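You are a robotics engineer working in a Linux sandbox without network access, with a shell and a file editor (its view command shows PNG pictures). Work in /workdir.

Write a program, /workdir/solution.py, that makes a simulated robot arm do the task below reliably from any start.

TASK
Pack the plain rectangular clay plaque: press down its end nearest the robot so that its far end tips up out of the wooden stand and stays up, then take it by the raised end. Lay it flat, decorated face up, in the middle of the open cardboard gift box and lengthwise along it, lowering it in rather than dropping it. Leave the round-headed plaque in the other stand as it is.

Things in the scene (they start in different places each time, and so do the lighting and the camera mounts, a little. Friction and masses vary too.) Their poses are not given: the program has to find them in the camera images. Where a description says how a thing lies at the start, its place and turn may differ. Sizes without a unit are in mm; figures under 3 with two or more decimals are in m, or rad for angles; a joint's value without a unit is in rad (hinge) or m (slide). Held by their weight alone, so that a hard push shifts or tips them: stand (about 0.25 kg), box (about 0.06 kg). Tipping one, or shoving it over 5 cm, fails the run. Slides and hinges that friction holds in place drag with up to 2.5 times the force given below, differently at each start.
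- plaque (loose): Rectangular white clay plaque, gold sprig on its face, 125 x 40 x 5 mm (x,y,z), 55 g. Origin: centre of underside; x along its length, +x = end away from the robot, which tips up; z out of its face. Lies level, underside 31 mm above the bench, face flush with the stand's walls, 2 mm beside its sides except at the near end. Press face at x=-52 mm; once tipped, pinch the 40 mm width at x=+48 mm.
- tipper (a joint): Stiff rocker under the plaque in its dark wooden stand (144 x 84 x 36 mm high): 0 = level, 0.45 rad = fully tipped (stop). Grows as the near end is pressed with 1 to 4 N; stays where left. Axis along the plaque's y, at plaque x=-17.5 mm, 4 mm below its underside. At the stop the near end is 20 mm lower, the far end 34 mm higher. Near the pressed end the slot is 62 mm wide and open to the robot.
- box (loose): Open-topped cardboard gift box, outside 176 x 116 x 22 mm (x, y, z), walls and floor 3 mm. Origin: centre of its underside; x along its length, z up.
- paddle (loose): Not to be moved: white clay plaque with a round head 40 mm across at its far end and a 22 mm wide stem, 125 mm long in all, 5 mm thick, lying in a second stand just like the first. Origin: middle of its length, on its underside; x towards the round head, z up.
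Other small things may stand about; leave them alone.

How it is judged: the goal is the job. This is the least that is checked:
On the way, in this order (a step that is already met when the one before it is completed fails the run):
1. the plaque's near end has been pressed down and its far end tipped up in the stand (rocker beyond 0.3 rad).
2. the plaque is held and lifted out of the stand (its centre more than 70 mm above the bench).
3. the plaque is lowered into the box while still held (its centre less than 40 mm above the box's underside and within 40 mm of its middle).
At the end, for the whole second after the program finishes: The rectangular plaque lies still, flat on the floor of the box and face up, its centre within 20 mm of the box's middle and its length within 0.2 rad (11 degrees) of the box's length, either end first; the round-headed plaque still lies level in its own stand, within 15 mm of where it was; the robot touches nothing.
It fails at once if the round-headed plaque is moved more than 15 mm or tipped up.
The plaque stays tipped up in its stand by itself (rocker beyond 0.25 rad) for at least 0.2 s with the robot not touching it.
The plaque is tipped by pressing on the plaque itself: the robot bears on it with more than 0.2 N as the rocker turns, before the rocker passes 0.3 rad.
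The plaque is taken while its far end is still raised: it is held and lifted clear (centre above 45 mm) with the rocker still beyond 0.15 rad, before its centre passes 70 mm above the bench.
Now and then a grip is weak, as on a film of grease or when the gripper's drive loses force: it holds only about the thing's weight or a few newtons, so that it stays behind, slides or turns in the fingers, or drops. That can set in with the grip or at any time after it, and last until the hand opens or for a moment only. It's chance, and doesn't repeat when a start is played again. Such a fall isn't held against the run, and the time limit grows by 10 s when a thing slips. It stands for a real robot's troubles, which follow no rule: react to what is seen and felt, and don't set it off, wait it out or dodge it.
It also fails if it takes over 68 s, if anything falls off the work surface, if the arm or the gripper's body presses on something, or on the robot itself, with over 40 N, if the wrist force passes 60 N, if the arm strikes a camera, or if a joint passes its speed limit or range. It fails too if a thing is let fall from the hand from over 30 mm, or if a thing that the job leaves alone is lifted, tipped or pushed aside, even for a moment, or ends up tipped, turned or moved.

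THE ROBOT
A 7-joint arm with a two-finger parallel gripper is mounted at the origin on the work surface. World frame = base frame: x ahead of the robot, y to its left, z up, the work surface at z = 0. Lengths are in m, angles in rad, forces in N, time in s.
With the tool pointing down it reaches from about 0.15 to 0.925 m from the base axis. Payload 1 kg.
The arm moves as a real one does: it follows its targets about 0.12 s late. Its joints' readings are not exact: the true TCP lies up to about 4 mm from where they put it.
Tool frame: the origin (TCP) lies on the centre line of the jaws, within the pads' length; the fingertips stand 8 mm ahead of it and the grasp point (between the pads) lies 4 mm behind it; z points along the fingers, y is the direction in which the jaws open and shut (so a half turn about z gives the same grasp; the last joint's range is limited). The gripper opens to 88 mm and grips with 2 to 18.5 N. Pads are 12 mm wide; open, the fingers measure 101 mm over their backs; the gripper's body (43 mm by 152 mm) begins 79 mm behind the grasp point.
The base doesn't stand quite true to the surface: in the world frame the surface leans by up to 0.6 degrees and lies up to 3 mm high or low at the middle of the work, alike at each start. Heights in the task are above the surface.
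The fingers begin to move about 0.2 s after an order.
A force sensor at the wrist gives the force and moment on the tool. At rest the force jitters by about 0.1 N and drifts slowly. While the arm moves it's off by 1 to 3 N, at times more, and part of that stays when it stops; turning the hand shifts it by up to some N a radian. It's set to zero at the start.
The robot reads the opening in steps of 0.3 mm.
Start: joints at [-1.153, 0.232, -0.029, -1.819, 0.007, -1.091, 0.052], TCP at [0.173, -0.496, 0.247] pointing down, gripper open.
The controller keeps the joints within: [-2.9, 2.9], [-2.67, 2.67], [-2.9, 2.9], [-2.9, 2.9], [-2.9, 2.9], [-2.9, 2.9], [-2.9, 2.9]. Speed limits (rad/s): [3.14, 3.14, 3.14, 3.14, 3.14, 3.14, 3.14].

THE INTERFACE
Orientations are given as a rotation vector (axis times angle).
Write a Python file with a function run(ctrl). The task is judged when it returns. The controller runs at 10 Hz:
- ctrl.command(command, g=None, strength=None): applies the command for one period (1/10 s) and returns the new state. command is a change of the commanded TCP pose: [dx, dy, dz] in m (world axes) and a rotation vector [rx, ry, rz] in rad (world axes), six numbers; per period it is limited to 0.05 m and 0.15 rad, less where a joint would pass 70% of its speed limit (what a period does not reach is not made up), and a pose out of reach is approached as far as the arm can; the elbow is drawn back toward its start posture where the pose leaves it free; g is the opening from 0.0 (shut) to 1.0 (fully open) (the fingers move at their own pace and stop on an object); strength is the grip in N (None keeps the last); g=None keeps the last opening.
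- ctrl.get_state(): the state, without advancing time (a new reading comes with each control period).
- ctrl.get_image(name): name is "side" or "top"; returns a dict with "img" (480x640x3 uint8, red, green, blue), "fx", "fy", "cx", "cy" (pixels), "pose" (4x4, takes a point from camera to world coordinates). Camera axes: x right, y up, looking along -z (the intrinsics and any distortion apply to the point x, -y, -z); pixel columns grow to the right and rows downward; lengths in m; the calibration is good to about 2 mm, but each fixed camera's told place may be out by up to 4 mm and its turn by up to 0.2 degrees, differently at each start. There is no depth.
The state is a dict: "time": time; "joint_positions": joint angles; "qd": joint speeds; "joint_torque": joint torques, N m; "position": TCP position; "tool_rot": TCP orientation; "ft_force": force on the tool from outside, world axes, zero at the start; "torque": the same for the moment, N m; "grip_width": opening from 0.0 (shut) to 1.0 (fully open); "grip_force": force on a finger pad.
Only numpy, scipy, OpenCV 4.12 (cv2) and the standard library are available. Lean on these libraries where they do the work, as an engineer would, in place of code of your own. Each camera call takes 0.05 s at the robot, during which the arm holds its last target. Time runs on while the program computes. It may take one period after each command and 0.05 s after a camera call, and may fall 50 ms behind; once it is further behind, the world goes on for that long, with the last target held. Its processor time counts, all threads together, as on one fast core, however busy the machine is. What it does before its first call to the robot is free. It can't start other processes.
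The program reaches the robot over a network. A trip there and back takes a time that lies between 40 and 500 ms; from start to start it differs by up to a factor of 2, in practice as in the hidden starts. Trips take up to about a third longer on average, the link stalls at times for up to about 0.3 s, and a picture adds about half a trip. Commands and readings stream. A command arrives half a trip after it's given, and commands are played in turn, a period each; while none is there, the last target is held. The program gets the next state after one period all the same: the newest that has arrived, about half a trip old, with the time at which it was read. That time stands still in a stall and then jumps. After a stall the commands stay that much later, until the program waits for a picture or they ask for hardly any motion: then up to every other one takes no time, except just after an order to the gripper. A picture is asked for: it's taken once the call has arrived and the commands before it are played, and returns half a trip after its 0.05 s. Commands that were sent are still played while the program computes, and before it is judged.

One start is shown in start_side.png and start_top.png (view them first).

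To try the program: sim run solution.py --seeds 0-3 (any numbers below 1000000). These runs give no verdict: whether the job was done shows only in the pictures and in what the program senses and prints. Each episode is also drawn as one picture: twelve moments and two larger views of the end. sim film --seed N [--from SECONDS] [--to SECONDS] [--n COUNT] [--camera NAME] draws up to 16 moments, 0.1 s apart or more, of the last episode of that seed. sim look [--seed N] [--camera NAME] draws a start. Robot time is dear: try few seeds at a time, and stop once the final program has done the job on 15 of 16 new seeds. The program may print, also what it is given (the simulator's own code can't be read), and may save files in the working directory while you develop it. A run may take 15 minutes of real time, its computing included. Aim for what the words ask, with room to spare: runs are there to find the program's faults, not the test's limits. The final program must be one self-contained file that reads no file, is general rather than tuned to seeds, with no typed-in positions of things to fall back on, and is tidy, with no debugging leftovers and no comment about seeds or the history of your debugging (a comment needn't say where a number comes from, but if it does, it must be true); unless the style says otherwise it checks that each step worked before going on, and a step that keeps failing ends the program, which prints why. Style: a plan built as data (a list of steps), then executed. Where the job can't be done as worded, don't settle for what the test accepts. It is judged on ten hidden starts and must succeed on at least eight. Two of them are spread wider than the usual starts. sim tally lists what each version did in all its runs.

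View /workdir/start_side.png

View /workdir/start_top.png

```bash
cd /workdir; ls -la; sim --help; sim run --help; sim look --help; sim film --help; nproc; python3 -c "import cv2, scipy, numpy; print(cv2.__version__, scipy.__version__, numpy.__version__)"
```

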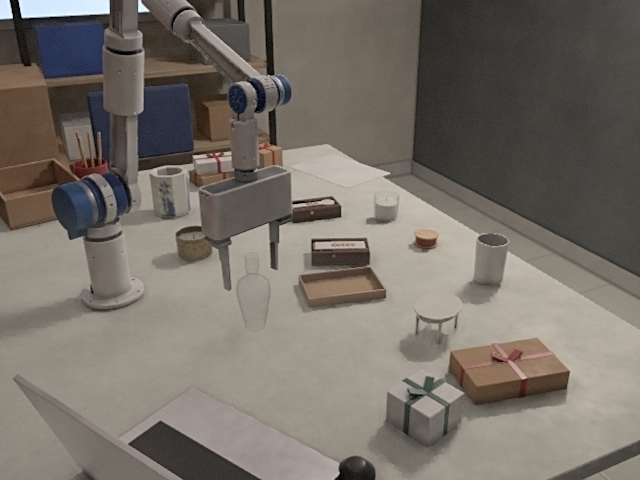

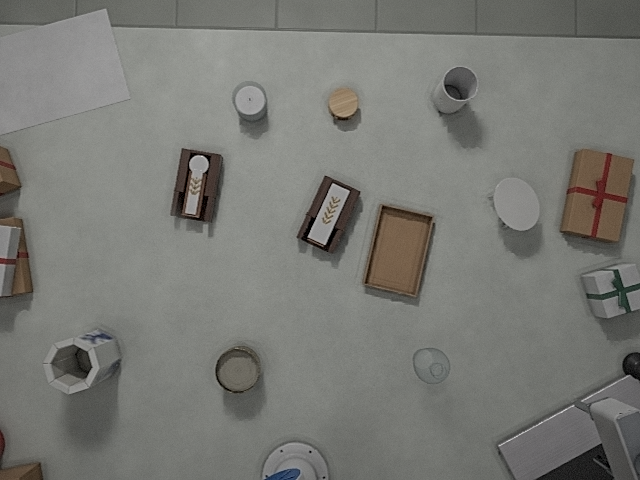

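```text
total 788
drwxr-xr-x  3 agent agent   4096 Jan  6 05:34 .
drwxr-xr-x 23 root  root    4096 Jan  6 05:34 ..
drwxr-xr-x  2 agent agent   4096 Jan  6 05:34 pics
-rw-r--r--  1 agent agent 394496 Jan  1  1970 start_side.png
-rw-r--r--  1 agent agent 393364 Jan  1  1970 start_top.png
usage: sim [-h] {run,look,film,tally} ...

positional arguments:
  {run,look,film,tally}

options:
  -h, --help            show this help message and exit
usage: sim run [-h] [--seeds SEEDS] [--film] program

positional arguments:
  program

options:
  -h, --help     show this help message and exit
  --seeds SEEDS
  --film
usage: sim look [-h] [--seed SEED] [--camera CAMERA]

options:
  -h, --help       show this help message and exit
  --seed SEED
  --camera CAMERA
usage: sim film [-h] [--seed SEED] [--from START] [--to STOP] [--n N]
                [--camera CAMERA]

options:
  -h, --help       show this help message and exit
  --seed SEED
  --from START
  --to STOP
  --n N
  --camera CAMERA
4
4.12.0 1.16.1 2.3.5
```

```bash
cd /workdir; for s in 0 1 2 3 4 5; do sim look --seed $s --camera top; done; sim look --seed 0; ls -la pics; sim tally
```

```text
picture: /workdir/pics/look_1.png
picture: /workdir/pics/look_2.png
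picture: /workdir/pics/look_3.png
picture: /workdir/pics/look_4.png
picture: /workdir/pics/look_5.png
picture: /workdir/pics/look_6.png
picture: /workdir/pics/look_7.png
total 2752
drwxr-xr-x 2 agent agent   4096 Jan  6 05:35 .
drwxr-xr-x 3 agent agent   4096 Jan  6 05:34 ..
-rw-r--r-- 1 agent agent 394257 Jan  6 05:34 look_1.png
-rw-r--r-- 1 agent agent 401524 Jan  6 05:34 look_2.png
-rw-r--r-- 1 agent agent 400895 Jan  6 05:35 look_3.png
-rw-r--r-- 1 agent agent 397619 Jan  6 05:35 look_4.png
-rw-r--r-- 1 agent agent 400270 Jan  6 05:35 look_5.png
-rw-r--r-- 1 agent agent 401881 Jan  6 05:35 look_6.png
-rw-r--r-- 1 agent agent 395422 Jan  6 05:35 look_7.png
no runs yet
```

```bash
cd /workdir; for s in 6 7 8 9 10 11; do sim look --seed $s --camera top; done; python3 -c "
import cv2,numpy as np
ids=[1,2,3,4,5,6,8,9,10,11,12,13]
im=[cv2.imread(f'pics/look_{i}.png') for i in ids]
cv2.imwrite('m.png',np.vstack([np.hstack(im[i:i+3]) for i in range(0,12,3)]))
a=cv2.imread('start_top.png')[130:320,150:450];b=cv2.imread('start_side.png')[180:320,270:410]
cv2.imwrite('z.png',cv2.resize(a,None,fx=5,fy=5,interpolation=cv2.INTER_CUBIC))
cv2.imwrite('z2.png',cv2.resize(b,None,fx=7,fy=7,interpolation=cv2.INTER_CUBIC))
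"
```

View /workdir/m.png

View /workdir/z.png

View /workdir/z2.png

```text
picture: /workdir/pics/look_8.png
picture: /workdir/pics/look_9.png
picture: /workdir/pics/look_10.png
picture: /workdir/pics/look_11.png
picture: /workdir/pics/look_12.png
picture: /workdir/pics/look_13.png
```

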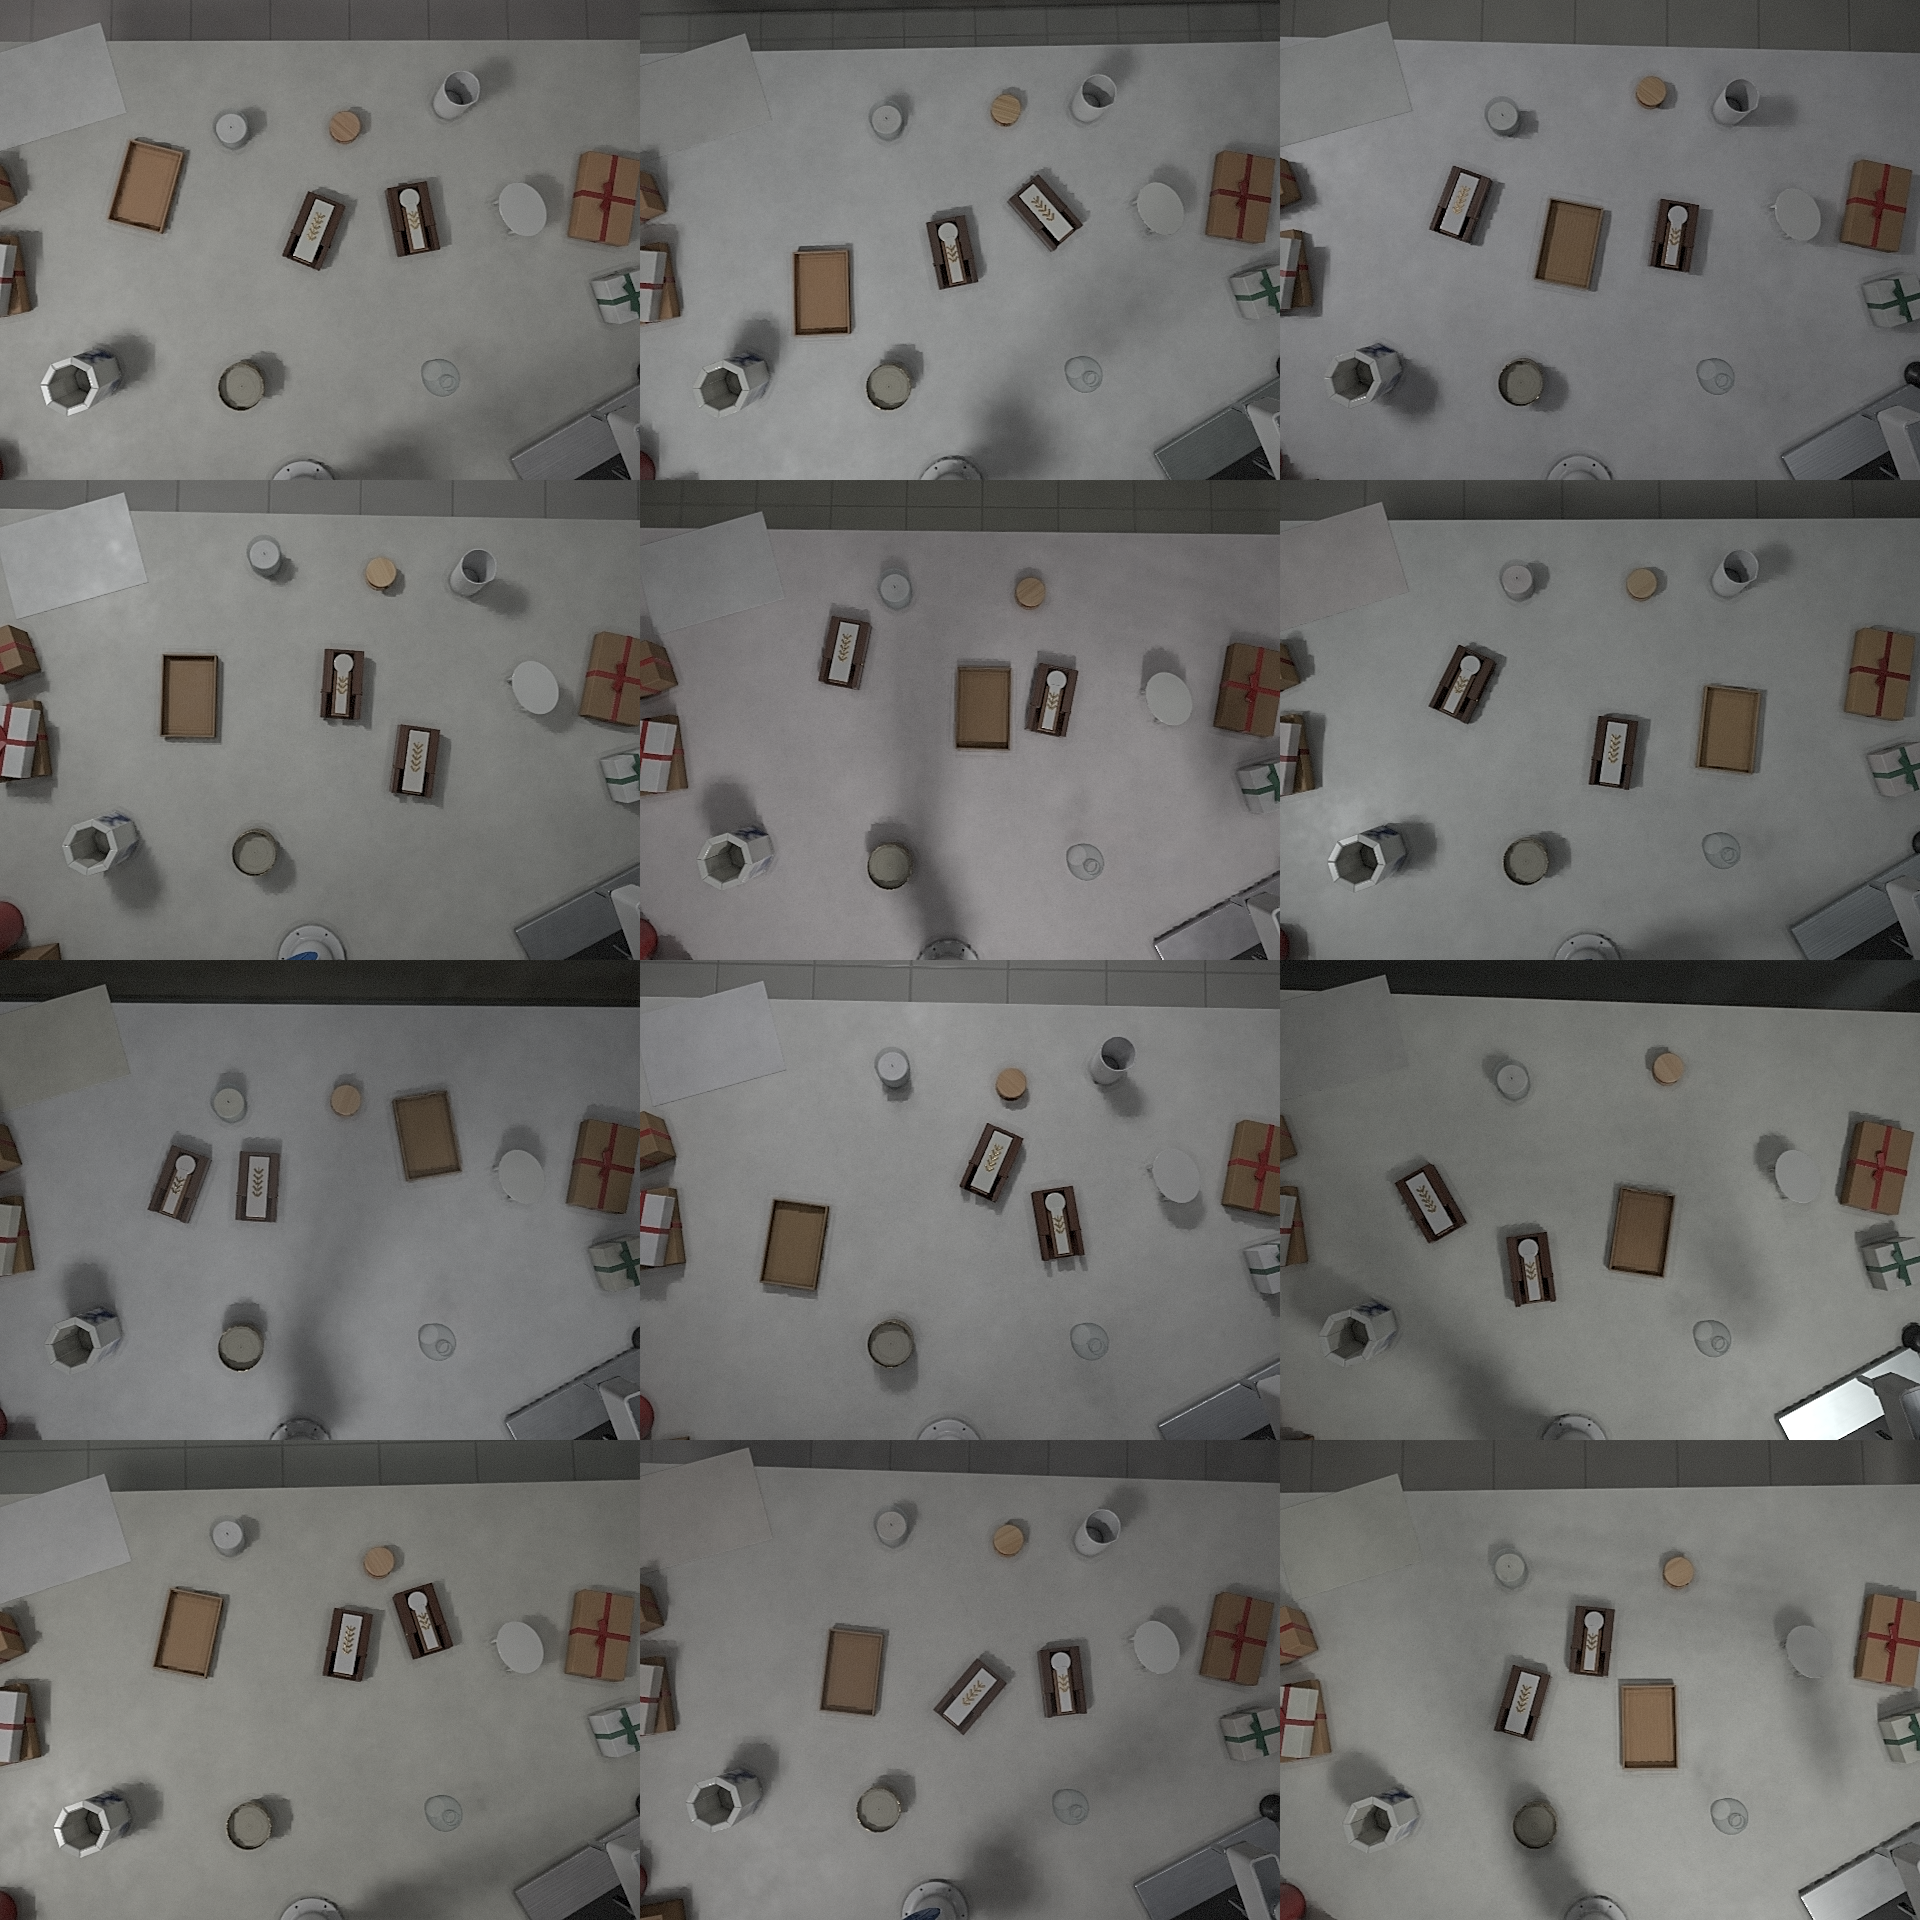

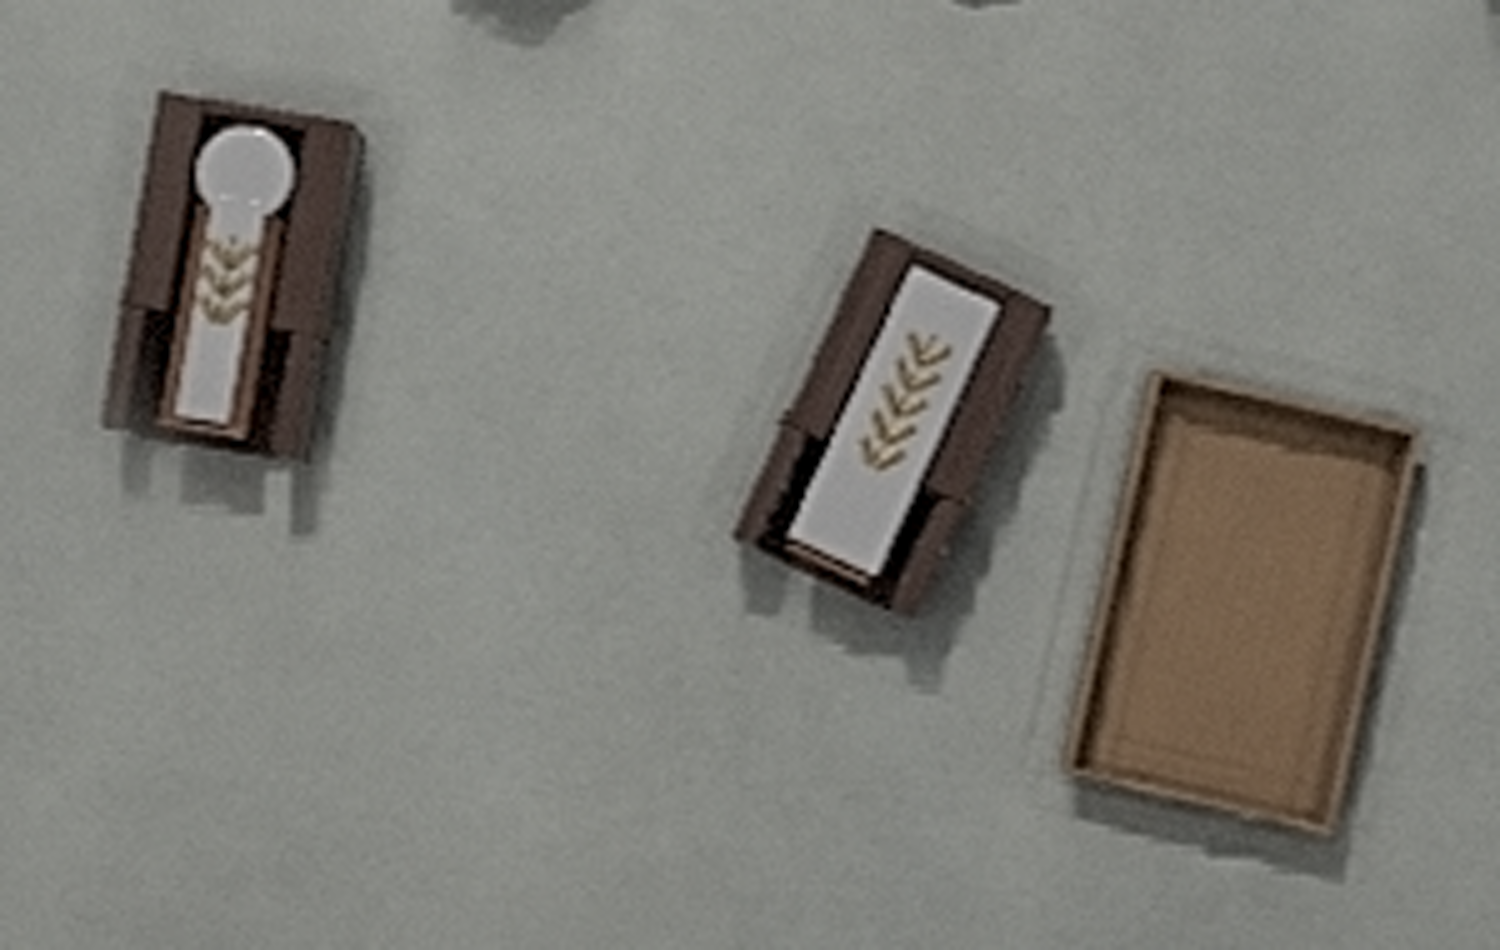

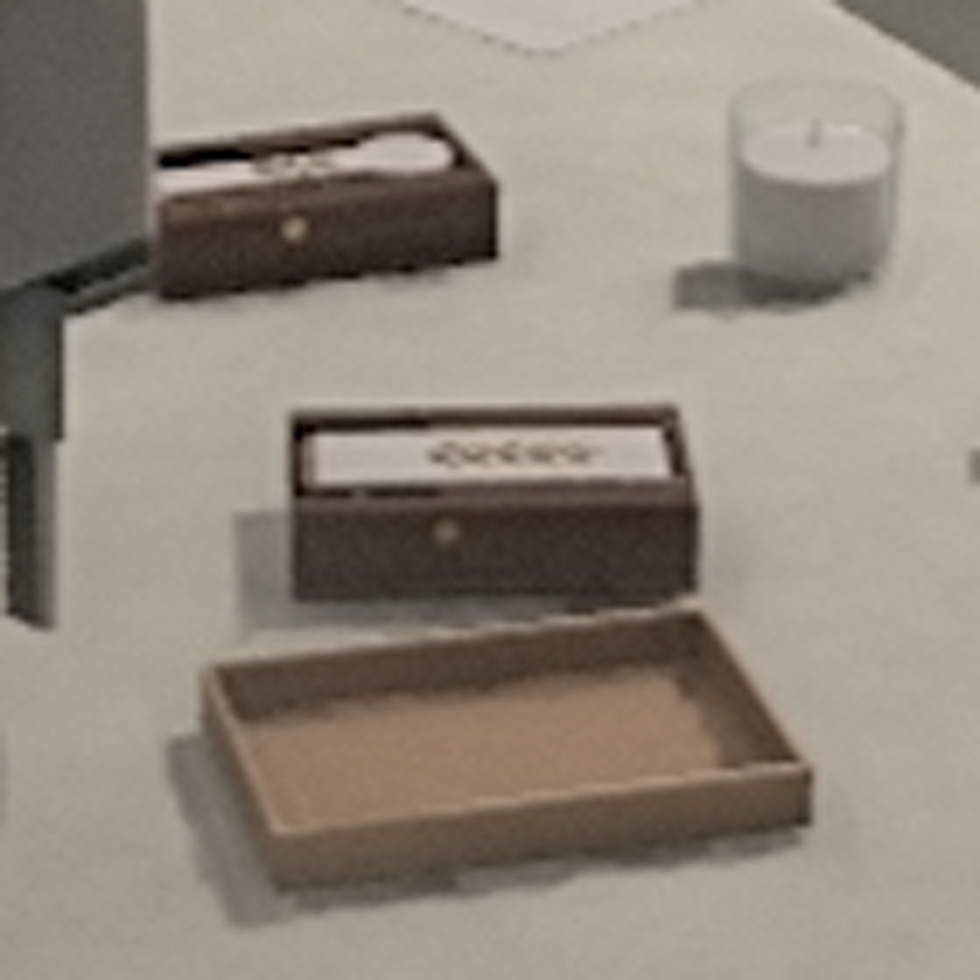

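```bash
mkdir -p /workdir/dev; cd /workdir; cat > dev/probe.py <<'E'
import numpy as np, pickle, time
from scipy.spatial.transform import Rotation as R
def run(ctrl):
    s=ctrl.get_state(); print(s)
    ims={}
    for n in ('top','side'):
        d=ctrl.get_image(n); ims[n]=d; print(n,{k:v for k,v in d.items() if k!='img'}, ctrl.get_state()['time'])
    log=[]
    p=np.array(s['position']); r=R.from_rotvec(s['tool_rot'])
    print(r.as_matrix())
    def go(p1,r1,n,g=None):
        nonlocal p,r
        dp=np.array(p1)-p; dr=(r1*r.inv()).as_rotvec()
        u=np.linspace(0,1,n+1); u=np.diff(3*u**2-2*u**3)
        for w in u:
            st=ctrl.command(np.r_[dp*w,dr*w],g=g); p=p+dp*w; log.append((p.copy(),st))
        r=r1
        for i in range(8):
            st=ctrl.command(np.zeros(6),g=g); log.append((p.copy(),st))
    x=np.sign(r.as_matrix()[0,0])
    down=R.from_matrix(np.diag([x,-x,-1]))
    go([0.42,-0.1,0.25],down,25,0.0)
    go([0.45,-0.05,0.10],R.from_rotvec([0,-0.45,0])*down,15)
    for n in ('top','side'): ims[n+'2']=ctrl.get_image(n)
    go([0.45,-0.05,0.08],r,15,g=1.0)
    for n in ('top','side'): ims[n+'3']=ctrl.get_image(n)
    pickle.dump((ims,log),open('dev/probe.pkl','wb'))
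    np.set_printoptions(precision=3,suppress=True,linewidth=200)
    for c,st in log: print('%.2f'%st['time'],c*1000,np.array(st['position'])*1000,np.array(st['ft_force']),np.array(st['torque']),'%.3f %.2f'%(st['grip_width'],st['grip_force']))
    print(st)
E
sim run dev/probe.py --seeds 0
```

```text
seed 0: ran (10.22 s)
  peaks (forces smoothed over 0.04 s; joint_speed as a share of its limit): {'wrist_N': 0.28, 'joint_speed': 0.3}
  printed:
    {'time': 0.0, 'joint_positions': array([-1.15250076,  0.23150768, -0.02861723, -1.82031353,  0.00759716,
           -1.09102082,  0.05210981]), 'qd': array([-0.00116257, -0.00069142, -0.00141633,  0.0002094 ,  0.00058114,
            0.00155024, -0.00032932]), 'joint_torque': array([ -0.08148212, -13.11504344,  -0.38028621,   5.83225306,
            -0.22932907,   0.02612512,   0.02765598]), 'position': array([ 0.17240553, -0.49535501,  0.24612303]), 'tool_rot': array([-2.55992081e+00,  1.81979205e+00,  1.37681873e-03]), 'ft_force': array([0., 0., 0.]), 'torque': array([-0.00330733, -0.0021393 , -0.00497474]), 'grip_force': 0.0, 'grip_width': 1.0014185201997277}
    top {'fx': 564.1696704432867, 'fy': 564.1696704432867, 'cx': 307.89581591641524, 'cy': 233.32933898046892, 'pose': array([[-0.0059296 ,  0.99627811, -0.08599278,  0.43264341],
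           [-0.99998089, -0.00605787, -0.00123072, -0.01246235],
           [-0.00174708,  0.08598384,  0.996295  ,  1.18632199],
           [ 0.        ,  0.        ,  0.        ,  1.        ]])} 0.1333
    side {'fx': 643.0395693790952, 'fy': 643.0395693790952, 'cx': 319.91157613035466, 'cy': 238.7659336222269, 'pose': array([[ 0.89973078,  0.16173008, -0.40537379, -0.13094653],
           [-0.43630258,  0.35705082, -0.82592661, -1.36623287],
           [ 0.01116187,  0.91997722,  0.39181287,  0.69343572],
           [ 0.        ,  0.        ,  0.        ,  1.        ]])} 0.3
    [[ 3.28596375e-01 -9.44470405e-01 -2.75126412e-04]
     [-9.44469741e-01 -3.28596471e-01  1.12613675e-03]
     [-1.15400840e-03 -1.10195884e-04 -9.99999328e-01]]
    0.40 [ 173.562 -493.508  246.141] [ 172.406 -495.359  246.129] [0.054 0.089 0.048] [ 0.004 -0.01  -0.009] 1.001 0.00
    0.50 [ 176.906 -488.169  246.193] [ 172.394 -495.341  246.384] [-0.07  -0.056  0.022] [-0.004 -0.004 -0.013] 1.001 0.00
    0.60 [ 182.246 -479.642  246.277] [ 173.138 -493.688  246.746] [-0.516 -0.268 -0.076] [-0.012  0.012  0.004] 0.990 0.00
    0.70 [ 189.392 -468.23   246.389] [ 176.628 -488.078  246.667] [-0.838 -0.18   0.015] [-0.021  0.009  0.002] 0.835 0.00
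    0.80 [ 198.155 -454.238  246.526] [ 182.51  -479.218  246.682] [-0.661  0.113 -0.366] [-0.001  0.009 -0.008] 0.631 0.00
    0.90 [ 208.344 -437.968  246.686] [ 190.092 -467.59   246.829] [-0.738 -0.584 -0.262] [-0.015  0.011 -0.004] 0.419 0.00
    1.00 [ 219.769 -419.725  246.865] [ 199.141 -453.466  247.013] [-0.074  0.1   -0.658] [-0.002  0.028  0.001] 0.208 0.00
    1.10 [ 232.24  -399.812  247.06 ] [ 209.52  -437.121  247.197] [-0.284 -0.104 -0.298] [-0.015  0.02   0.007] 0.034 0.00
    1.20 [ 245.567 -378.532  247.269] [ 221.076 -418.864  247.403] [ 0.404  0.831 -0.42 ] [-0.004  0.016  0.003] 0.004 0.00
    1.30 [ 259.559 -356.19   247.488] [ 233.619 -398.963  247.603] [-1.633 -0.268 -0.295] [0.013 0.022 0.   ] 0.004 0.00
    1.40 [ 274.026 -333.089  247.714] [ 246.943 -377.723  247.831] [-0.535  1.273 -0.539] [-0.005  0.017  0.002] 0.004 0.00
    1.50 [ 288.779 -309.532  247.945] [ 260.854 -355.477  248.089] [-0.283  0.865 -0.095] [ 0.02   0.013 -0.007] 0.004 0.00
    1.60 [ 303.627 -285.823  248.178] [ 275.15  -332.553  248.351] [-0.685  0.877  0.343] [-0.009  0.038  0.007] 0.004 0.00
    1.70 [ 318.379 -262.266  248.409] [ 289.82  -309.084  248.606] [-0.781  0.005 -0.168] [-0.002  0.025  0.013] 0.004 0.00
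    1.80 [ 332.847 -239.165  248.635] [ 304.56  -285.464  248.85 ] [-1.62   0.477 -0.35 ] [-0.017  0.041  0.011] 0.004 0.00
    1.90 [ 346.839 -216.823  248.854] [ 319.215 -262.032  249.099] [-0.446 -0.348 -0.01 ] [-0.005  0.027  0.002] 0.004 0.00
    2.00 [ 360.165 -195.543  249.063] [ 333.611 -239.065  249.33 ] [-0.899 -0.422  0.277] [-0.002  0.048 -0.003] 0.004 0.00
    2.10 [ 372.636 -175.63   249.258] [ 347.552 -216.858  249.561] [-1.334 -0.165  0.791] [-0.005  0.041 -0.003] 0.004 0.00
    2.20 [ 384.061 -157.387  249.437] [ 360.788 -195.673  249.728] [-2.158 -0.761  0.22 ] [-0.002  0.036  0.014] 0.004 0.00
    2.30 [ 394.25  -141.117  249.597] [ 372.186 -175.387  249.733] [-1.321  0.631  0.668] [0.007 0.053 0.01 ] 0.004 0.00
    2.40 [ 403.013 -127.125  249.734] [ 383.058 -156.969  249.993] [-1.238 -0.464 -0.675] [-0.01   0.037  0.018] 0.004 0.00
    2.50 [ 410.16  -115.713  249.846] [ 393.114 -140.806  250.231] [-1.736 -0.499 -0.319] [-0.018  0.037  0.011] 0.004 0.00
    2.60 [ 415.5   -107.186  249.93 ] [ 401.733 -126.891  250.37 ] [-1.646 -1.045 -0.132] [-0.017  0.046  0.018] 0.004 0.00
    2.70 [ 418.843 -101.847  249.982] [ 408.921 -115.734  250.496] [-1.432  0.122 -0.648] [-0.013  0.053  0.017] 0.004 0.00
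    2.80 [ 420. -100.  250.] [ 414.867 -107.086  250.508] [-0.785 -0.475 -0.713] [-0.028  0.054  0.013] 0.004 0.00
    2.90 [ 420. -100.  250.] [ 418.597 -101.67   250.435] [-1.007 -0.718  0.101] [-0.01   0.037  0.015] 0.004 0.00
    3.00 [ 420. -100.  250.] [ 419.802 -100.237  250.342] [-1.4   -0.892 -0.002] [-0.025  0.056  0.015] 0.004 0.00
    3.10 [ 420. -100.  250.] [ 419.94  -100.353  250.318] [-1.228 -0.356 -0.053] [-0.012  0.044  0.004] 0.004 0.00
    3.20 [ 420. -100.  250.] [ 419.952 -100.549  250.338] [-1.406 -0.699 -0.072] [-0.023  0.033  0.019] 0.004 0.00
    3.30 [ 420. -100.  250.] [ 419.999 -100.604  250.362] [-1.296 -0.577 -0.154] [-0.019  0.049  0.006] 0.004 0.00
    3.40 [ 420. -100.  250.] [ 420.036 -100.586  250.367] [-1.33  -0.602 -0.066] [-0.018  0.055  0.001] 0.004 0.00
    3.50 [ 420. -100.  250.] [ 420.073 -100.566  250.375] [-1.283 -0.483 -0.085] [-0.032  0.072  0.009] 0.004 0.00
    3.60 [ 420. -100.  250.] [ 420.092 -100.552  250.384] [-1.48  -0.528 -0.136] [-0.028  0.037  0.003] 0.004 0.00
    3.70 [420.382 -99.363 248.089] [ 420.095 -100.55   250.384] [-1.406 -0.529 -0.114] [-0.026  0.049  0.012] 0.004 0.00
    3.80 [421.458 -97.57  242.711] [ 420.234 -100.496  250.123] [-1.375 -0.716  0.038] [-0.035  0.05   0.006] 0.004 0.00
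    3.90 [423.12 -94.8  234.4 ] [422.283 -99.889 248.565] [-1.134 -0.985 -0.295] [-0.025  0.039  0.008] 0.004 0.00
    4.00 [425.262 -91.23  223.689] [423.047 -97.969 242.776] [-1.974 -0.227 -0.049] [-0.013  0.061  0.014] 0.004 0.00
    4.10 [427.778 -87.037 211.111] [424.496 -95.199 234.271] [-1.143 -1.049  0.066] [-0.027  0.064  0.006] 0.004 0.00
    4.20 [430.56 -82.4  197.2 ] [426.634 -91.65  223.759] [-0.823 -1.223  0.617] [-0.031  0.076  0.024] 0.004 0.00
    4.30 [433.502 -77.496 182.489] [429.133 -87.473 211.334] [-1.139 -0.908  0.395] [-0.038  0.093  0.011] 0.004 0.00
    4.40 [436.498 -72.504 167.511] [431.887 -82.852 197.52 ] [-2.112 -0.216 -0.005] [-0.02   0.095  0.007] 0.004 0.00
    4.50 [439.44 -67.6  152.8 ] [434.777 -77.97  182.912] [-1.245 -0.521 -0.661] [-0.019  0.112  0.011] 0.004 0.00
    4.60 [442.222 -62.963 138.889] [437.699 -72.99  168.039] [-0.833 -0.176 -0.31 ] [-0.023  0.128  0.001] 0.004 0.00
    4.70 [444.738 -58.77  126.311] [440.521 -68.109 153.432] [-1.632 -1.426 -0.081] [-0.032  0.157  0.012] 0.004 0.00
    4.80 [446.88 -55.2  115.6 ] [443.136 -63.486 139.628] [-1.621 -0.95  -0.891] [-0.013  0.148  0.01 ] 0.004 0.00
    4.90 [448.542 -52.43  107.289] [445.435 -59.299 127.15 ] [-0.878 -1.031 -0.167] [-0.008  0.157  0.006] 0.004 0.00
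    5.00 [449.618 -50.637 101.911] [447.305 -55.746 116.529] [-0.794 -0.992 -0.442] [-0.022  0.173  0.002] 0.004 0.00
    5.10 [450. -50. 100.] [448.663 -53.004 108.287] [-1.966 -0.455 -1.228] [-0.011  0.186  0.004] 0.004 0.00
    5.20 [450. -50. 100.] [449.423 -51.248 102.952] [-1.386 -1.1   -1.   ] [-0.017  0.181 -0.005] 0.004 0.00
    5.30 [450. -50. 100.] [450.006 -50.559 100.879] [-1.042 -0.612 -0.764] [-0.018  0.19   0.012] 0.004 0.00
    5.40 [450. -50. 100.] [450.442 -50.508 100.747] [-1.321 -0.36  -0.701] [-0.014  0.169 -0.008] 0.004 0.00
    5.50 [450. -50. 100.] [450.313 -50.556 100.702] [-1.39  -0.657 -0.632] [-0.004  0.175  0.007] 0.004 0.00
    5.60 [450. -50. 100.] [449.957 -50.558 100.476] [-1.354 -0.732 -0.507] [-0.03   0.19  -0.006] 0.004 0.00
    5.70 [450. -50. 100.] [449.614 -50.533 100.216] [-1.348 -0.547 -0.45 ] [-0.029  0.193  0.013] 0.004 0.00
    5.80 [450. -50. 100.] [449.309 -50.515  99.991] [-1.273 -0.53  -0.606] [-0.027  0.195 -0.007] 0.004 0.00
    5.90 [450. -50. 100.] [449.598 -50.515 100.116] [-1.174 -0.682 -0.359] [-0.029  0.184 -0.003] 0.004 0.00
    6.34 [450.    -50.     99.745] [450.072 -50.491 100.36 ] [-1.107 -0.58  -0.624] [-0.025  0.174  0.02 ] 0.004 0.00
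    6.44 [450.    -50.     99.028] [450.079 -50.497 100.342] [-1.27  -0.461 -0.642] [-0.026  0.198  0.005] 0.004 0.00
    6.54 [450.   -50.    97.92] [449.907 -50.475  99.92 ] [-1.386 -0.665 -0.481] [-0.024  0.183  0.002] 0.015 0.00
    6.64 [450.    -50.     96.492] [450.04  -50.495  99.252] [-1.101 -0.662 -0.373] [-0.009  0.185  0.005] 0.170 0.00
    6.74 [450.    -50.     94.815] [450.364 -50.503  98.307] [-1.256 -0.467 -0.417] [-0.018  0.192 -0.012] 0.374 0.00
    6.84 [450.   -50.    92.96] [450.857 -50.525  97.144] [-1.228 -0.551 -0.384] [-0.026  0.203  0.016] 0.586 0.00
    6.94 [450.    -50.     90.999] [451.29  -50.583  95.712] [-1.24  -0.411 -0.32 ] [-0.023  0.187  0.011] 0.797 0.00
    7.04 [450.    -50.     89.001] [450.818 -50.612  93.64 ] [-1.265 -0.647 -0.327] [-0.031  0.179 -0.001] 0.967 0.00
    7.14 [450.   -50.    87.04] [450.353 -50.759  91.504] [-1.298 -0.37   0.059] [-0.013  0.185  0.   ] 0.998 0.00
    7.24 [450.    -50.     85.185] [450.159 -50.786  89.422] [-1.046 -0.311 -0.702] [-0.029  0.186 -0.004] 0.998 0.00
    7.34 [450.    -50.     83.508] [450.149 -50.569  87.423] [-0.857 -0.817 -0.462] [-0.026  0.189  0.006] 1.001 0.00
    7.44 [450.   -50.    82.08] [450.131 -50.513  85.558] [-1.412 -0.35  -0.626] [-0.037  0.18   0.01 ] 1.001 0.00
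    7.54 [450.    -50.     80.972] [450.118 -50.539  83.891] [-0.983 -0.148 -0.462] [-0.017  0.17   0.001] 1.001 0.00
    7.64 [450.    -50.     80.255] [450.093 -50.552  82.48 ] [-1.139 -0.517 -0.518] [-0.019  0.186 -0.013] 1.001 0.00
    7.74 [450. -50.  80.] [450.087 -50.561  81.401] [-1.202 -0.367 -0.446] [-0.016  0.175  0.003] 1.001 0.00
    7.84 [450. -50.  80.] [450.083 -50.552  80.718] [-1.023 -0.47  -0.413] [-0.015  0.189 -0.009] 1.001 0.00
    7.94 [450. -50.  80.] [450.095 -50.544  80.449] [-1.106 -0.355 -0.393] [-0.027  0.196 -0.   ] 1.001 0.00
    8.04 [450. -50.  80.] [450.105 -50.54   80.412] [-1.217 -0.393 -0.482] [-0.003  0.181 -0.009] 1.001 0.00
    8.14 [450. -50.  80.] [450.074 -50.516  80.388] [-1.111 -0.508 -0.298] [-0.017  0.183  0.005] 1.001 0.00
    8.24 [450. -50.  80.] [450.051 -50.5    80.36 ] [-1.135 -0.47  -0.312] [-0.026  0.18   0.013] 1.001 0.00
    8.34 [450. -50.  80.] [450.012 -50.479  80.318] [-1.205 -0.432 -0.233] [-0.019  0.182  0.012] 1.001 0.00
    8.44 [450. -50.  80.] [449.99  -50.467  80.289] [-1.286 -0.44  -0.408] [-0.023  0.184  0.012] 1.001 0.00
    8.54 [450. -50.  80.] [449.974 -50.451  80.266] [-1.025 -0.49  -0.385] [-0.033  0.17   0.009] 1.001 0.00
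    {'time': 8.5417, 'joint_positions': array([-0.134,  0.217,  0.082, -2.428,  0.164, -0.048, -0.22 ]), 'qd': array([-0.   ,  0.001,  0.   ,  0.001,  0.007, -0.001, -0.008]), 'joint_torque': array([ 0.719, -6.018, -0.568,  3.206,  0.029,  0.458, -0.069]), 'position': array([ 0.45, -0.05,  0.08]), 'tool_rot': array([-3.062,  0.   , -0.703]), 'ft_force': array([-1.025, -0.49 , -0.385]), 'torque': array([-0.033,  0.17 ,  0.009]), 'grip_force': 0.0, 'grip_width': 1.0014185201997277}
seed 0 drawn, picture: /workdir/pics/film_1_0.png
1 run
```

```bash
cd /workdir; cat > dev/kin.py <<'E'
import pickle,numpy as np,cv2
from scipy.spatial.transform import Rotation as R
from scipy.optimize import least_squares
ims,log=pickle.load(open('dev/probe.pkl','rb'))
cv2.imwrite('m.png',np.vstack([np.hstack([ims['top'+k]['img'],ims['side'+k]['img']]) for k in ('2','3')])[:,:,::-1])
def fk(q,L):
    T=np.eye(4)
    ax=['z','y','z','-y','z','-y','z']
    off=[[0,0,0],[0,0,L[0]],[0,0,0],[L[4],0,L[1]],[L[5],0,0],[0,0,L[2]],[L[6],0,0]]
    for a,o,v in zip(ax,off,q):
        M=np.eye(4);M[:3,3]=o;M[:3,:3]=R.from_euler(a[-1],v*(-1 if a[0]=='-' else 1)).as_matrix();T=T@M
    return T[:3,3]+T[:3,2]*L[3],T[:3,:3]
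r=least_squares(lambda L:np.concatenate([fk(s['joint_positions'],L)[0]-s['position'] for c,s in log]),[.3,.4,.4,.25,0,0,0])
print(r.x,np.abs(r.fun).max())
s=log[-1][1];print(fk(s['joint_positions'],r.x)[1].T@R.from_rotvec(s['tool_rot']).as_matrix())
for c,s in log[::5]: print(np.round(s['joint_positions'],2))
E
python3 dev/kin.py
```

View /workdir/m.png

View /workdir/pics/film_1_0.png

```text
[-0.38143228  0.44340776  0.26654064 -0.08508188 -0.05208236 -0.25818694
 -0.11321578] 0.0336350432852464
[[-1.00000000e+00  1.86434638e-18  4.44205013e-17]
 [-3.44745475e-17 -1.00000000e+00  6.04310497e-16]
 [ 2.15776261e-16  6.02727729e-16  1.00000000e+00]]
[-1.15  0.23 -0.03 -1.82  0.01 -1.09  0.05]
[-1.12  0.19 -0.01 -1.87  0.   -1.08  0.02]
[-0.99  0.09  0.07 -1.99 -0.01 -1.07 -0.05]
[-0.79 -0.    0.18 -2.08 -0.   -1.06 -0.11]
[-0.58 -0.01  0.27 -2.09  0.   -1.06 -0.13]
[-0.44  0.02  0.28 -2.06 -0.01 -1.07 -0.15]
[-0.38  0.03  0.22 -2.05 -0.01 -1.07 -0.15]
[-0.33  0.03  0.17 -2.05 -0.01 -1.05 -0.15]
[-0.26  0.04  0.14 -2.18  0.02 -0.76 -0.14]
[-0.18  0.11  0.11 -2.36  0.05 -0.3  -0.13]
[-0.14  0.16  0.09 -2.42  0.09 -0.11 -0.14]
[-0.13  0.17  0.08 -2.42  0.11 -0.11 -0.16]
[-0.12  0.17  0.07 -2.42  0.13 -0.1  -0.18]
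[-0.12  0.19  0.07 -2.42  0.15 -0.08 -0.2 ]
[-0.13  0.21  0.08 -2.43  0.16 -0.05 -0.21]
[-0.13  0.22  0.08 -2.43  0.16 -0.05 -0.22]
```

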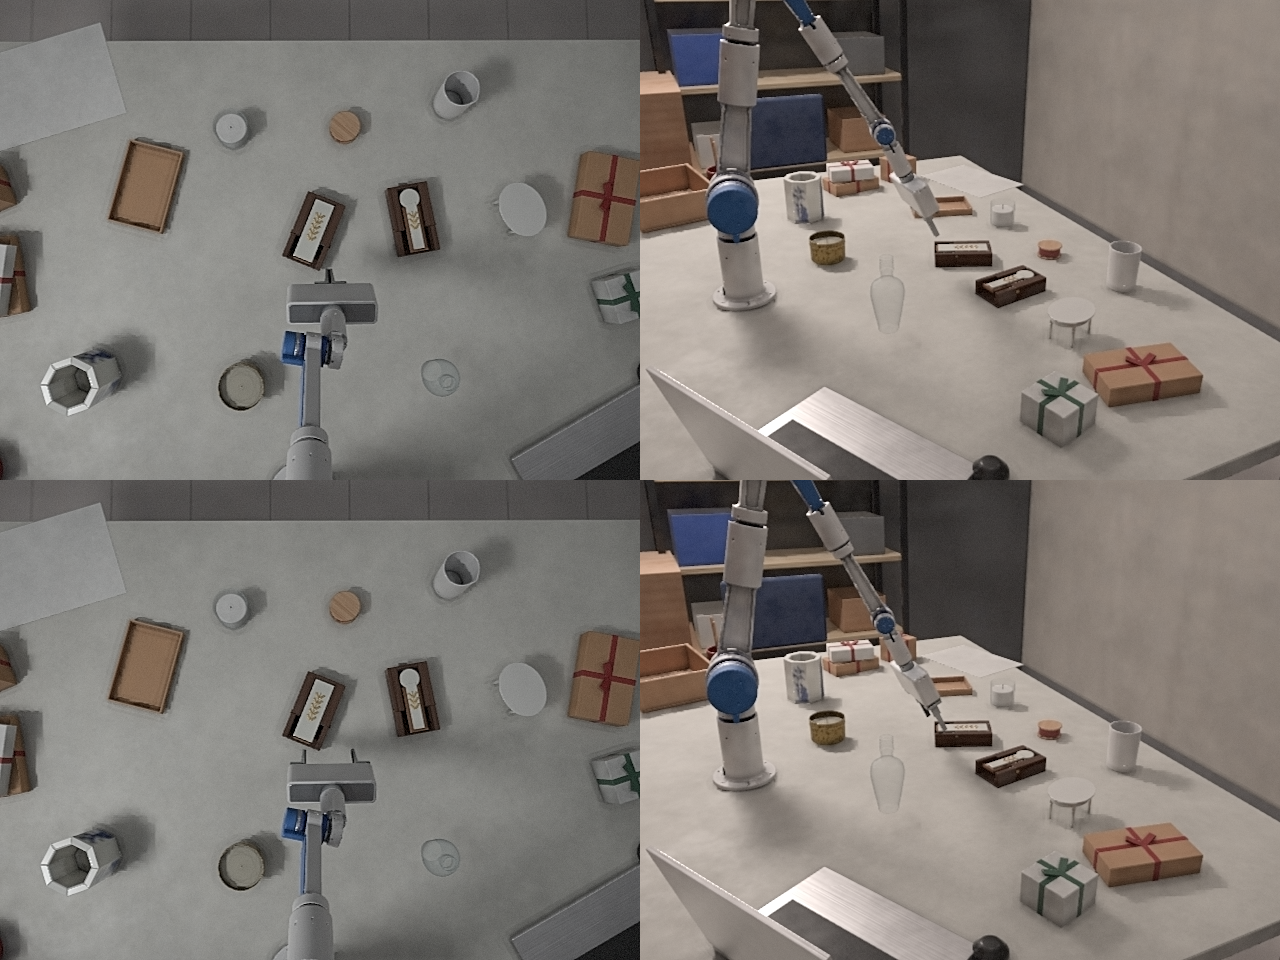

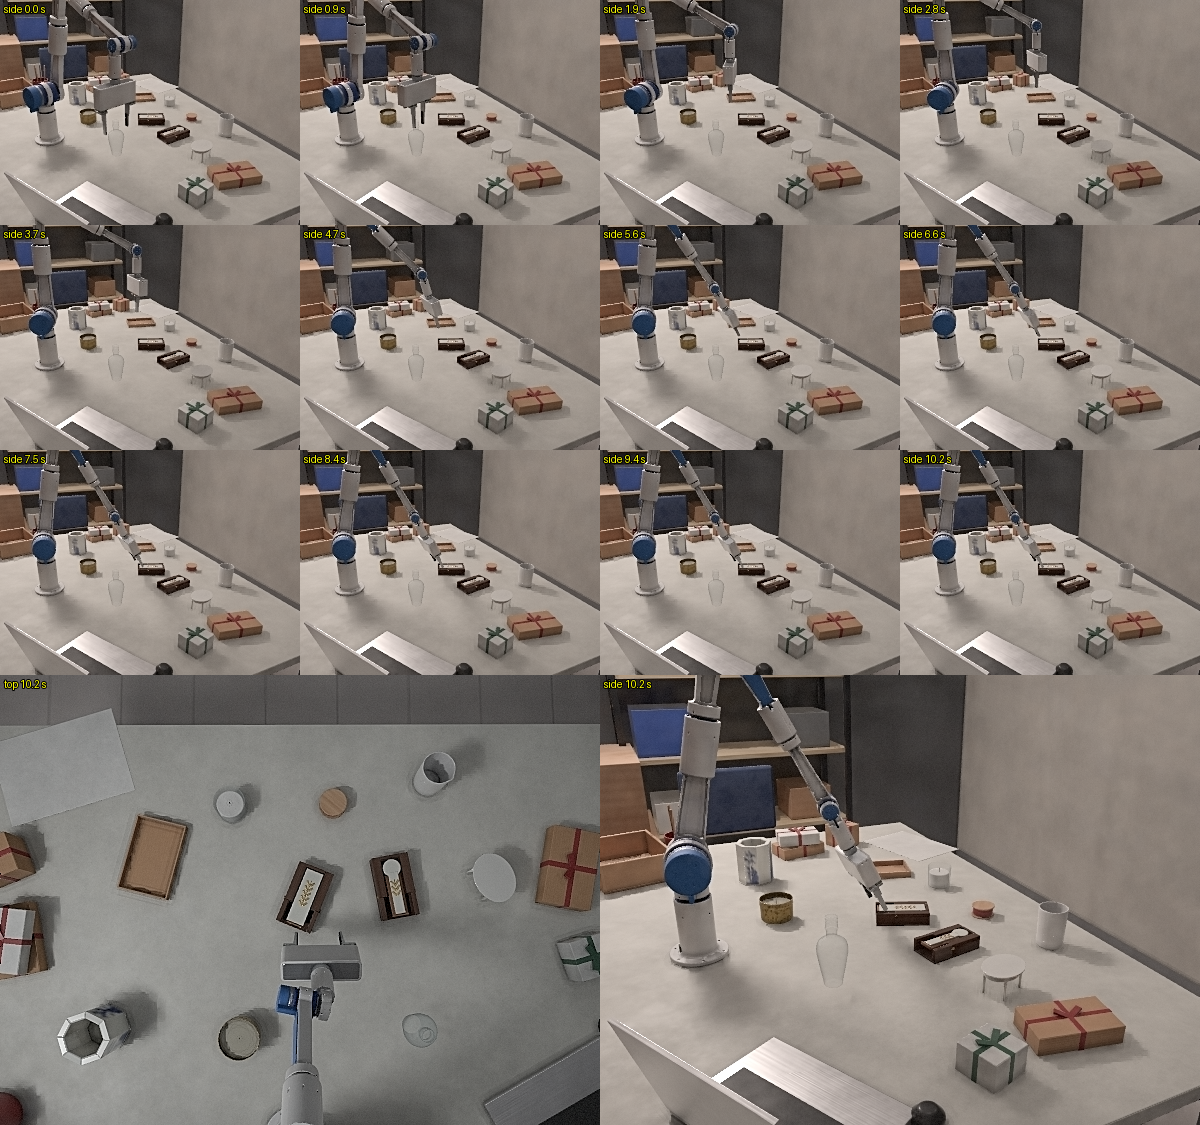

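```bash
cd /workdir; cat > dev/kin.py <<'E'
import pickle,numpy as np,cv2
from scipy.spatial.transform import Rotation as R
from scipy.optimize import least_squares
np.set_printoptions(precision=3,suppress=True,linewidth=200)
ims,log=pickle.load(open('dev/probe.pkl','rb'))
AX=np.array([[0,0,1],[0,1,0],[0,0,1],[0,-1,0],[0,0,1],[0,-1,0],[0,0,1.]])
def fk(q,L,jac=False):
    off=[[0,0,0],[0,L[4],L[0]],[0,0,0],[L[7],L[5],L[1]],[L[8],0,0],[0,0,L[2]],[0,L[6],0]]
    p=np.zeros(3);M=np.eye(3);P=[];A=[]
    for a,o,v in zip(AX,off,q):
        p=p+M@o;P.append(p);A.append(M@a);M=M@cv2.Rodrigues(a*v)[0]
    p=p+M[:,2]*L[3];M=M@np.diag([-1,-1,1])
    if jac: return p,M,np.vstack([np.cross(A,p-np.array(P)).T,np.array(A).T])
    return p,M
r=least_squares(lambda L:np.concatenate([fk(s['joint_positions'],L)[0]-s['position'] for c,s in log]),[.3,.4,.4,.25,0,0,0,0,0])
L=r.x;print(L,np.abs(r.fun).max())
q0=log[0][1]['joint_positions']
def pose(yaw,tilt): return (R.from_euler('z',yaw)*R.from_euler('y',-tilt)).as_matrix()@np.diag([1,-1,-1])
def track(q,p1,M1,n):
    p0,M0=fk(q,L);dr=R.from_matrix(M1@M0.T).as_rotvec();mx=0;sm=9
    for u in np.linspace(0,1,n*3):
        qq=q.copy()
        for it in range(3):
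            p,M,J=fk(q,L,True);e=np.r_[p0+(p1-p0)*u-p,R.from_matrix(R.from_rotvec(dr*u).as_matrix()@M0@M.T).as_rotvec()]
            Ji=J.T@np.linalg.inv(J@J.T+1e-4*np.eye(6));q=q+Ji@e+(np.eye(7)-Ji@J)@(q0-q)*0.005
        mx=max(mx,np.abs(q-qq).max()*30);sm=min(sm,np.linalg.svd(J)[1][-1])
    return q,mx,sm,np.linalg.norm(e[:3])
for tilt in (0.45,0.2,0,-0.25,-0.45):
  print('tilt',tilt)
  for x,y,yaw in [(.42,0,0),(.42,0,.8),(.42,-.2,.7),(.5,0,-.8),(.55,.3,-.7),(.72,.35,0),(.75,-.3,.4)]:
    q,*_=track(q0,np.array([x,y,.2]),pose(yaw,0),25)
    q,mx,sm,e=track(q,np.array([x,y,.03]),pose(yaw,tilt),15)
    print(x,y,yaw,q,'%.2f %.3f %.4f'%(mx,sm,e))
E
python3 dev/kin.py
```

```text
[ 0.23   0.521  0.459  0.279  0.064 -0.06  -0.035  0.     0.   ] 2.220446049250313e-16
tilt 0.45
0.42 0 0 [ 0.465  0.435 -0.42  -2.515 -0.494  0.257  0.628] 3.66 0.038 0.0000
0.42 0 0.8 [-0.899  0.364  0.868 -2.486  0.529 -0.147 -1.417] 0.81 0.125 0.0000
0.42 -0.2 0.7 [-1.194  0.443  0.674 -2.287  0.422 -0.4   -1.669] 0.55 0.203 0.0000
0.5 0 -0.8 [ 0.218  0.456  0.002 -2.321 -1.286 -0.398  2.235] 1.55 0.090 0.0000
0.55 0.3 -0.7 [ 0.535  0.625  0.246 -1.933 -0.924 -0.769  2.171] 0.56 0.218 0.0000
0.72 0.35 0 [ 0.464  0.76   0.142 -1.64  -0.779 -0.474  1.203] 0.68 0.185 0.0000
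0.75 -0.3 0.4 [-0.845  0.816  0.604 -1.557 -0.165 -0.564 -0.743] 0.56 0.190 0.0000
tilt 0.2
0.42 0 0 [-0.189  0.308  0.302 -2.449 -0.507 -0.224  0.576] 0.85 0.085 0.0000
0.42 0 0.8 [-0.499  0.323  0.56  -2.41  -0.097 -0.313 -0.685] 0.45 0.127 0.0000
0.42 -0.2 0.7 [-0.899  0.399  0.494 -2.256 -0.008 -0.446 -1.139] 0.35 0.195 0.0000
0.5 0 -0.8 [-0.021  0.432  0.194 -2.219 -0.59  -0.447  1.48 ] 0.50 0.156 0.0000
0.55 0.3 -0.7 [ 0.373  0.606  0.34  -1.882 -0.601 -0.729  1.815] 0.31 0.242 0.0000
0.72 0.35 0 [ 0.285  0.808  0.38  -1.474 -0.537 -0.79   0.893] 0.39 0.192 0.0000
0.75 -0.3 0.4 [-0.68   0.839  0.48  -1.41  -0.291 -0.824 -0.586] 0.36 0.190 0.0000
tilt 0
0.42 0 0 [-0.321  0.356  0.463 -2.331 -0.323 -0.512  0.401] 0.29 0.164 0.0000
0.42 0 0.8 [-0.367  0.356  0.518 -2.34  -0.357 -0.517 -0.363] 0.33 0.157 0.0000
0.42 -0.2 0.7 [-0.71   0.413  0.398 -2.218 -0.297 -0.56  -0.788] 0.27 0.200 0.0000
0.5 0 -0.8 [-0.219  0.458  0.343 -2.127 -0.268 -0.597  1.115] 0.26 0.229 0.0000
0.55 0.3 -0.7 [ 0.224  0.623  0.441 -1.829 -0.365 -0.771  1.557] 0.23 0.251 0.0000
0.72 0.35 0 [ 0.225  0.884  0.469 -1.309 -0.416 -1.045  0.754] 0.22 0.192 0.0000
0.75 -0.3 0.4 [-0.577  0.894  0.422 -1.274 -0.377 -1.051 -0.508] 0.21 0.190 0.0000
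tilt -0.25
0.42 0 0 [-0.348  0.461  0.505 -2.175 -0.25  -0.825  0.333] 0.31 0.225 0.0000
0.42 0 0.8 [-0.275  0.441  0.534 -2.238 -0.497 -0.804 -0.16 ] 0.38 0.212 0.0000
0.42 -0.2 0.7 [-0.558  0.472  0.362 -2.156 -0.529 -0.772 -0.495] 0.36 0.231 0.0000
0.5 0 -0.8 [-0.368  0.536  0.429 -2.002 -0.043 -0.817  0.857] 0.26 0.264 0.0000
0.55 0.3 -0.7 [ 0.06   0.681  0.549 -1.751 -0.131 -0.879  1.307] 0.21 0.251 0.0000
0.72 0.35 0 [ 0.202  1.009  0.532 -1.068 -0.319 -1.372  0.656] 0.21 0.177 0.0000
0.75 -0.3 0.4 [-0.469  0.995  0.373 -1.08  -0.469 -1.345 -0.463] 0.20 0.181 0.0000
tilt -0.45
0.42 0 0 [-0.344  0.562  0.512 -2.053 -0.225 -1.054  0.318] 0.37 0.226 0.0000
0.42 0 0.8 [-0.209  0.531  0.541 -2.15  -0.549 -1.03  -0.069] 0.50 0.223 0.0000
0.42 -0.2 0.7 [-0.471  0.543  0.359 -2.097 -0.635 -0.966 -0.35 ] 0.49 0.258 0.0000
0.5 0 -0.8 [-0.441  0.62   0.46  -1.9    0.062 -1.     0.743] 0.33 0.264 0.0000
0.55 0.3 -0.7 [-0.041  0.751  0.613 -1.682  0.011 -0.993  1.165] 0.27 0.251 0.0000
0.72 0.35 0 [ 0.21   1.133  0.571 -0.842 -0.271 -1.646  0.616] 0.35 0.141 0.0000
0.75 -0.3 0.4 [-0.392  1.101  0.341 -0.902 -0.54  -1.583 -0.464] 0.29 0.152 0.0000
```

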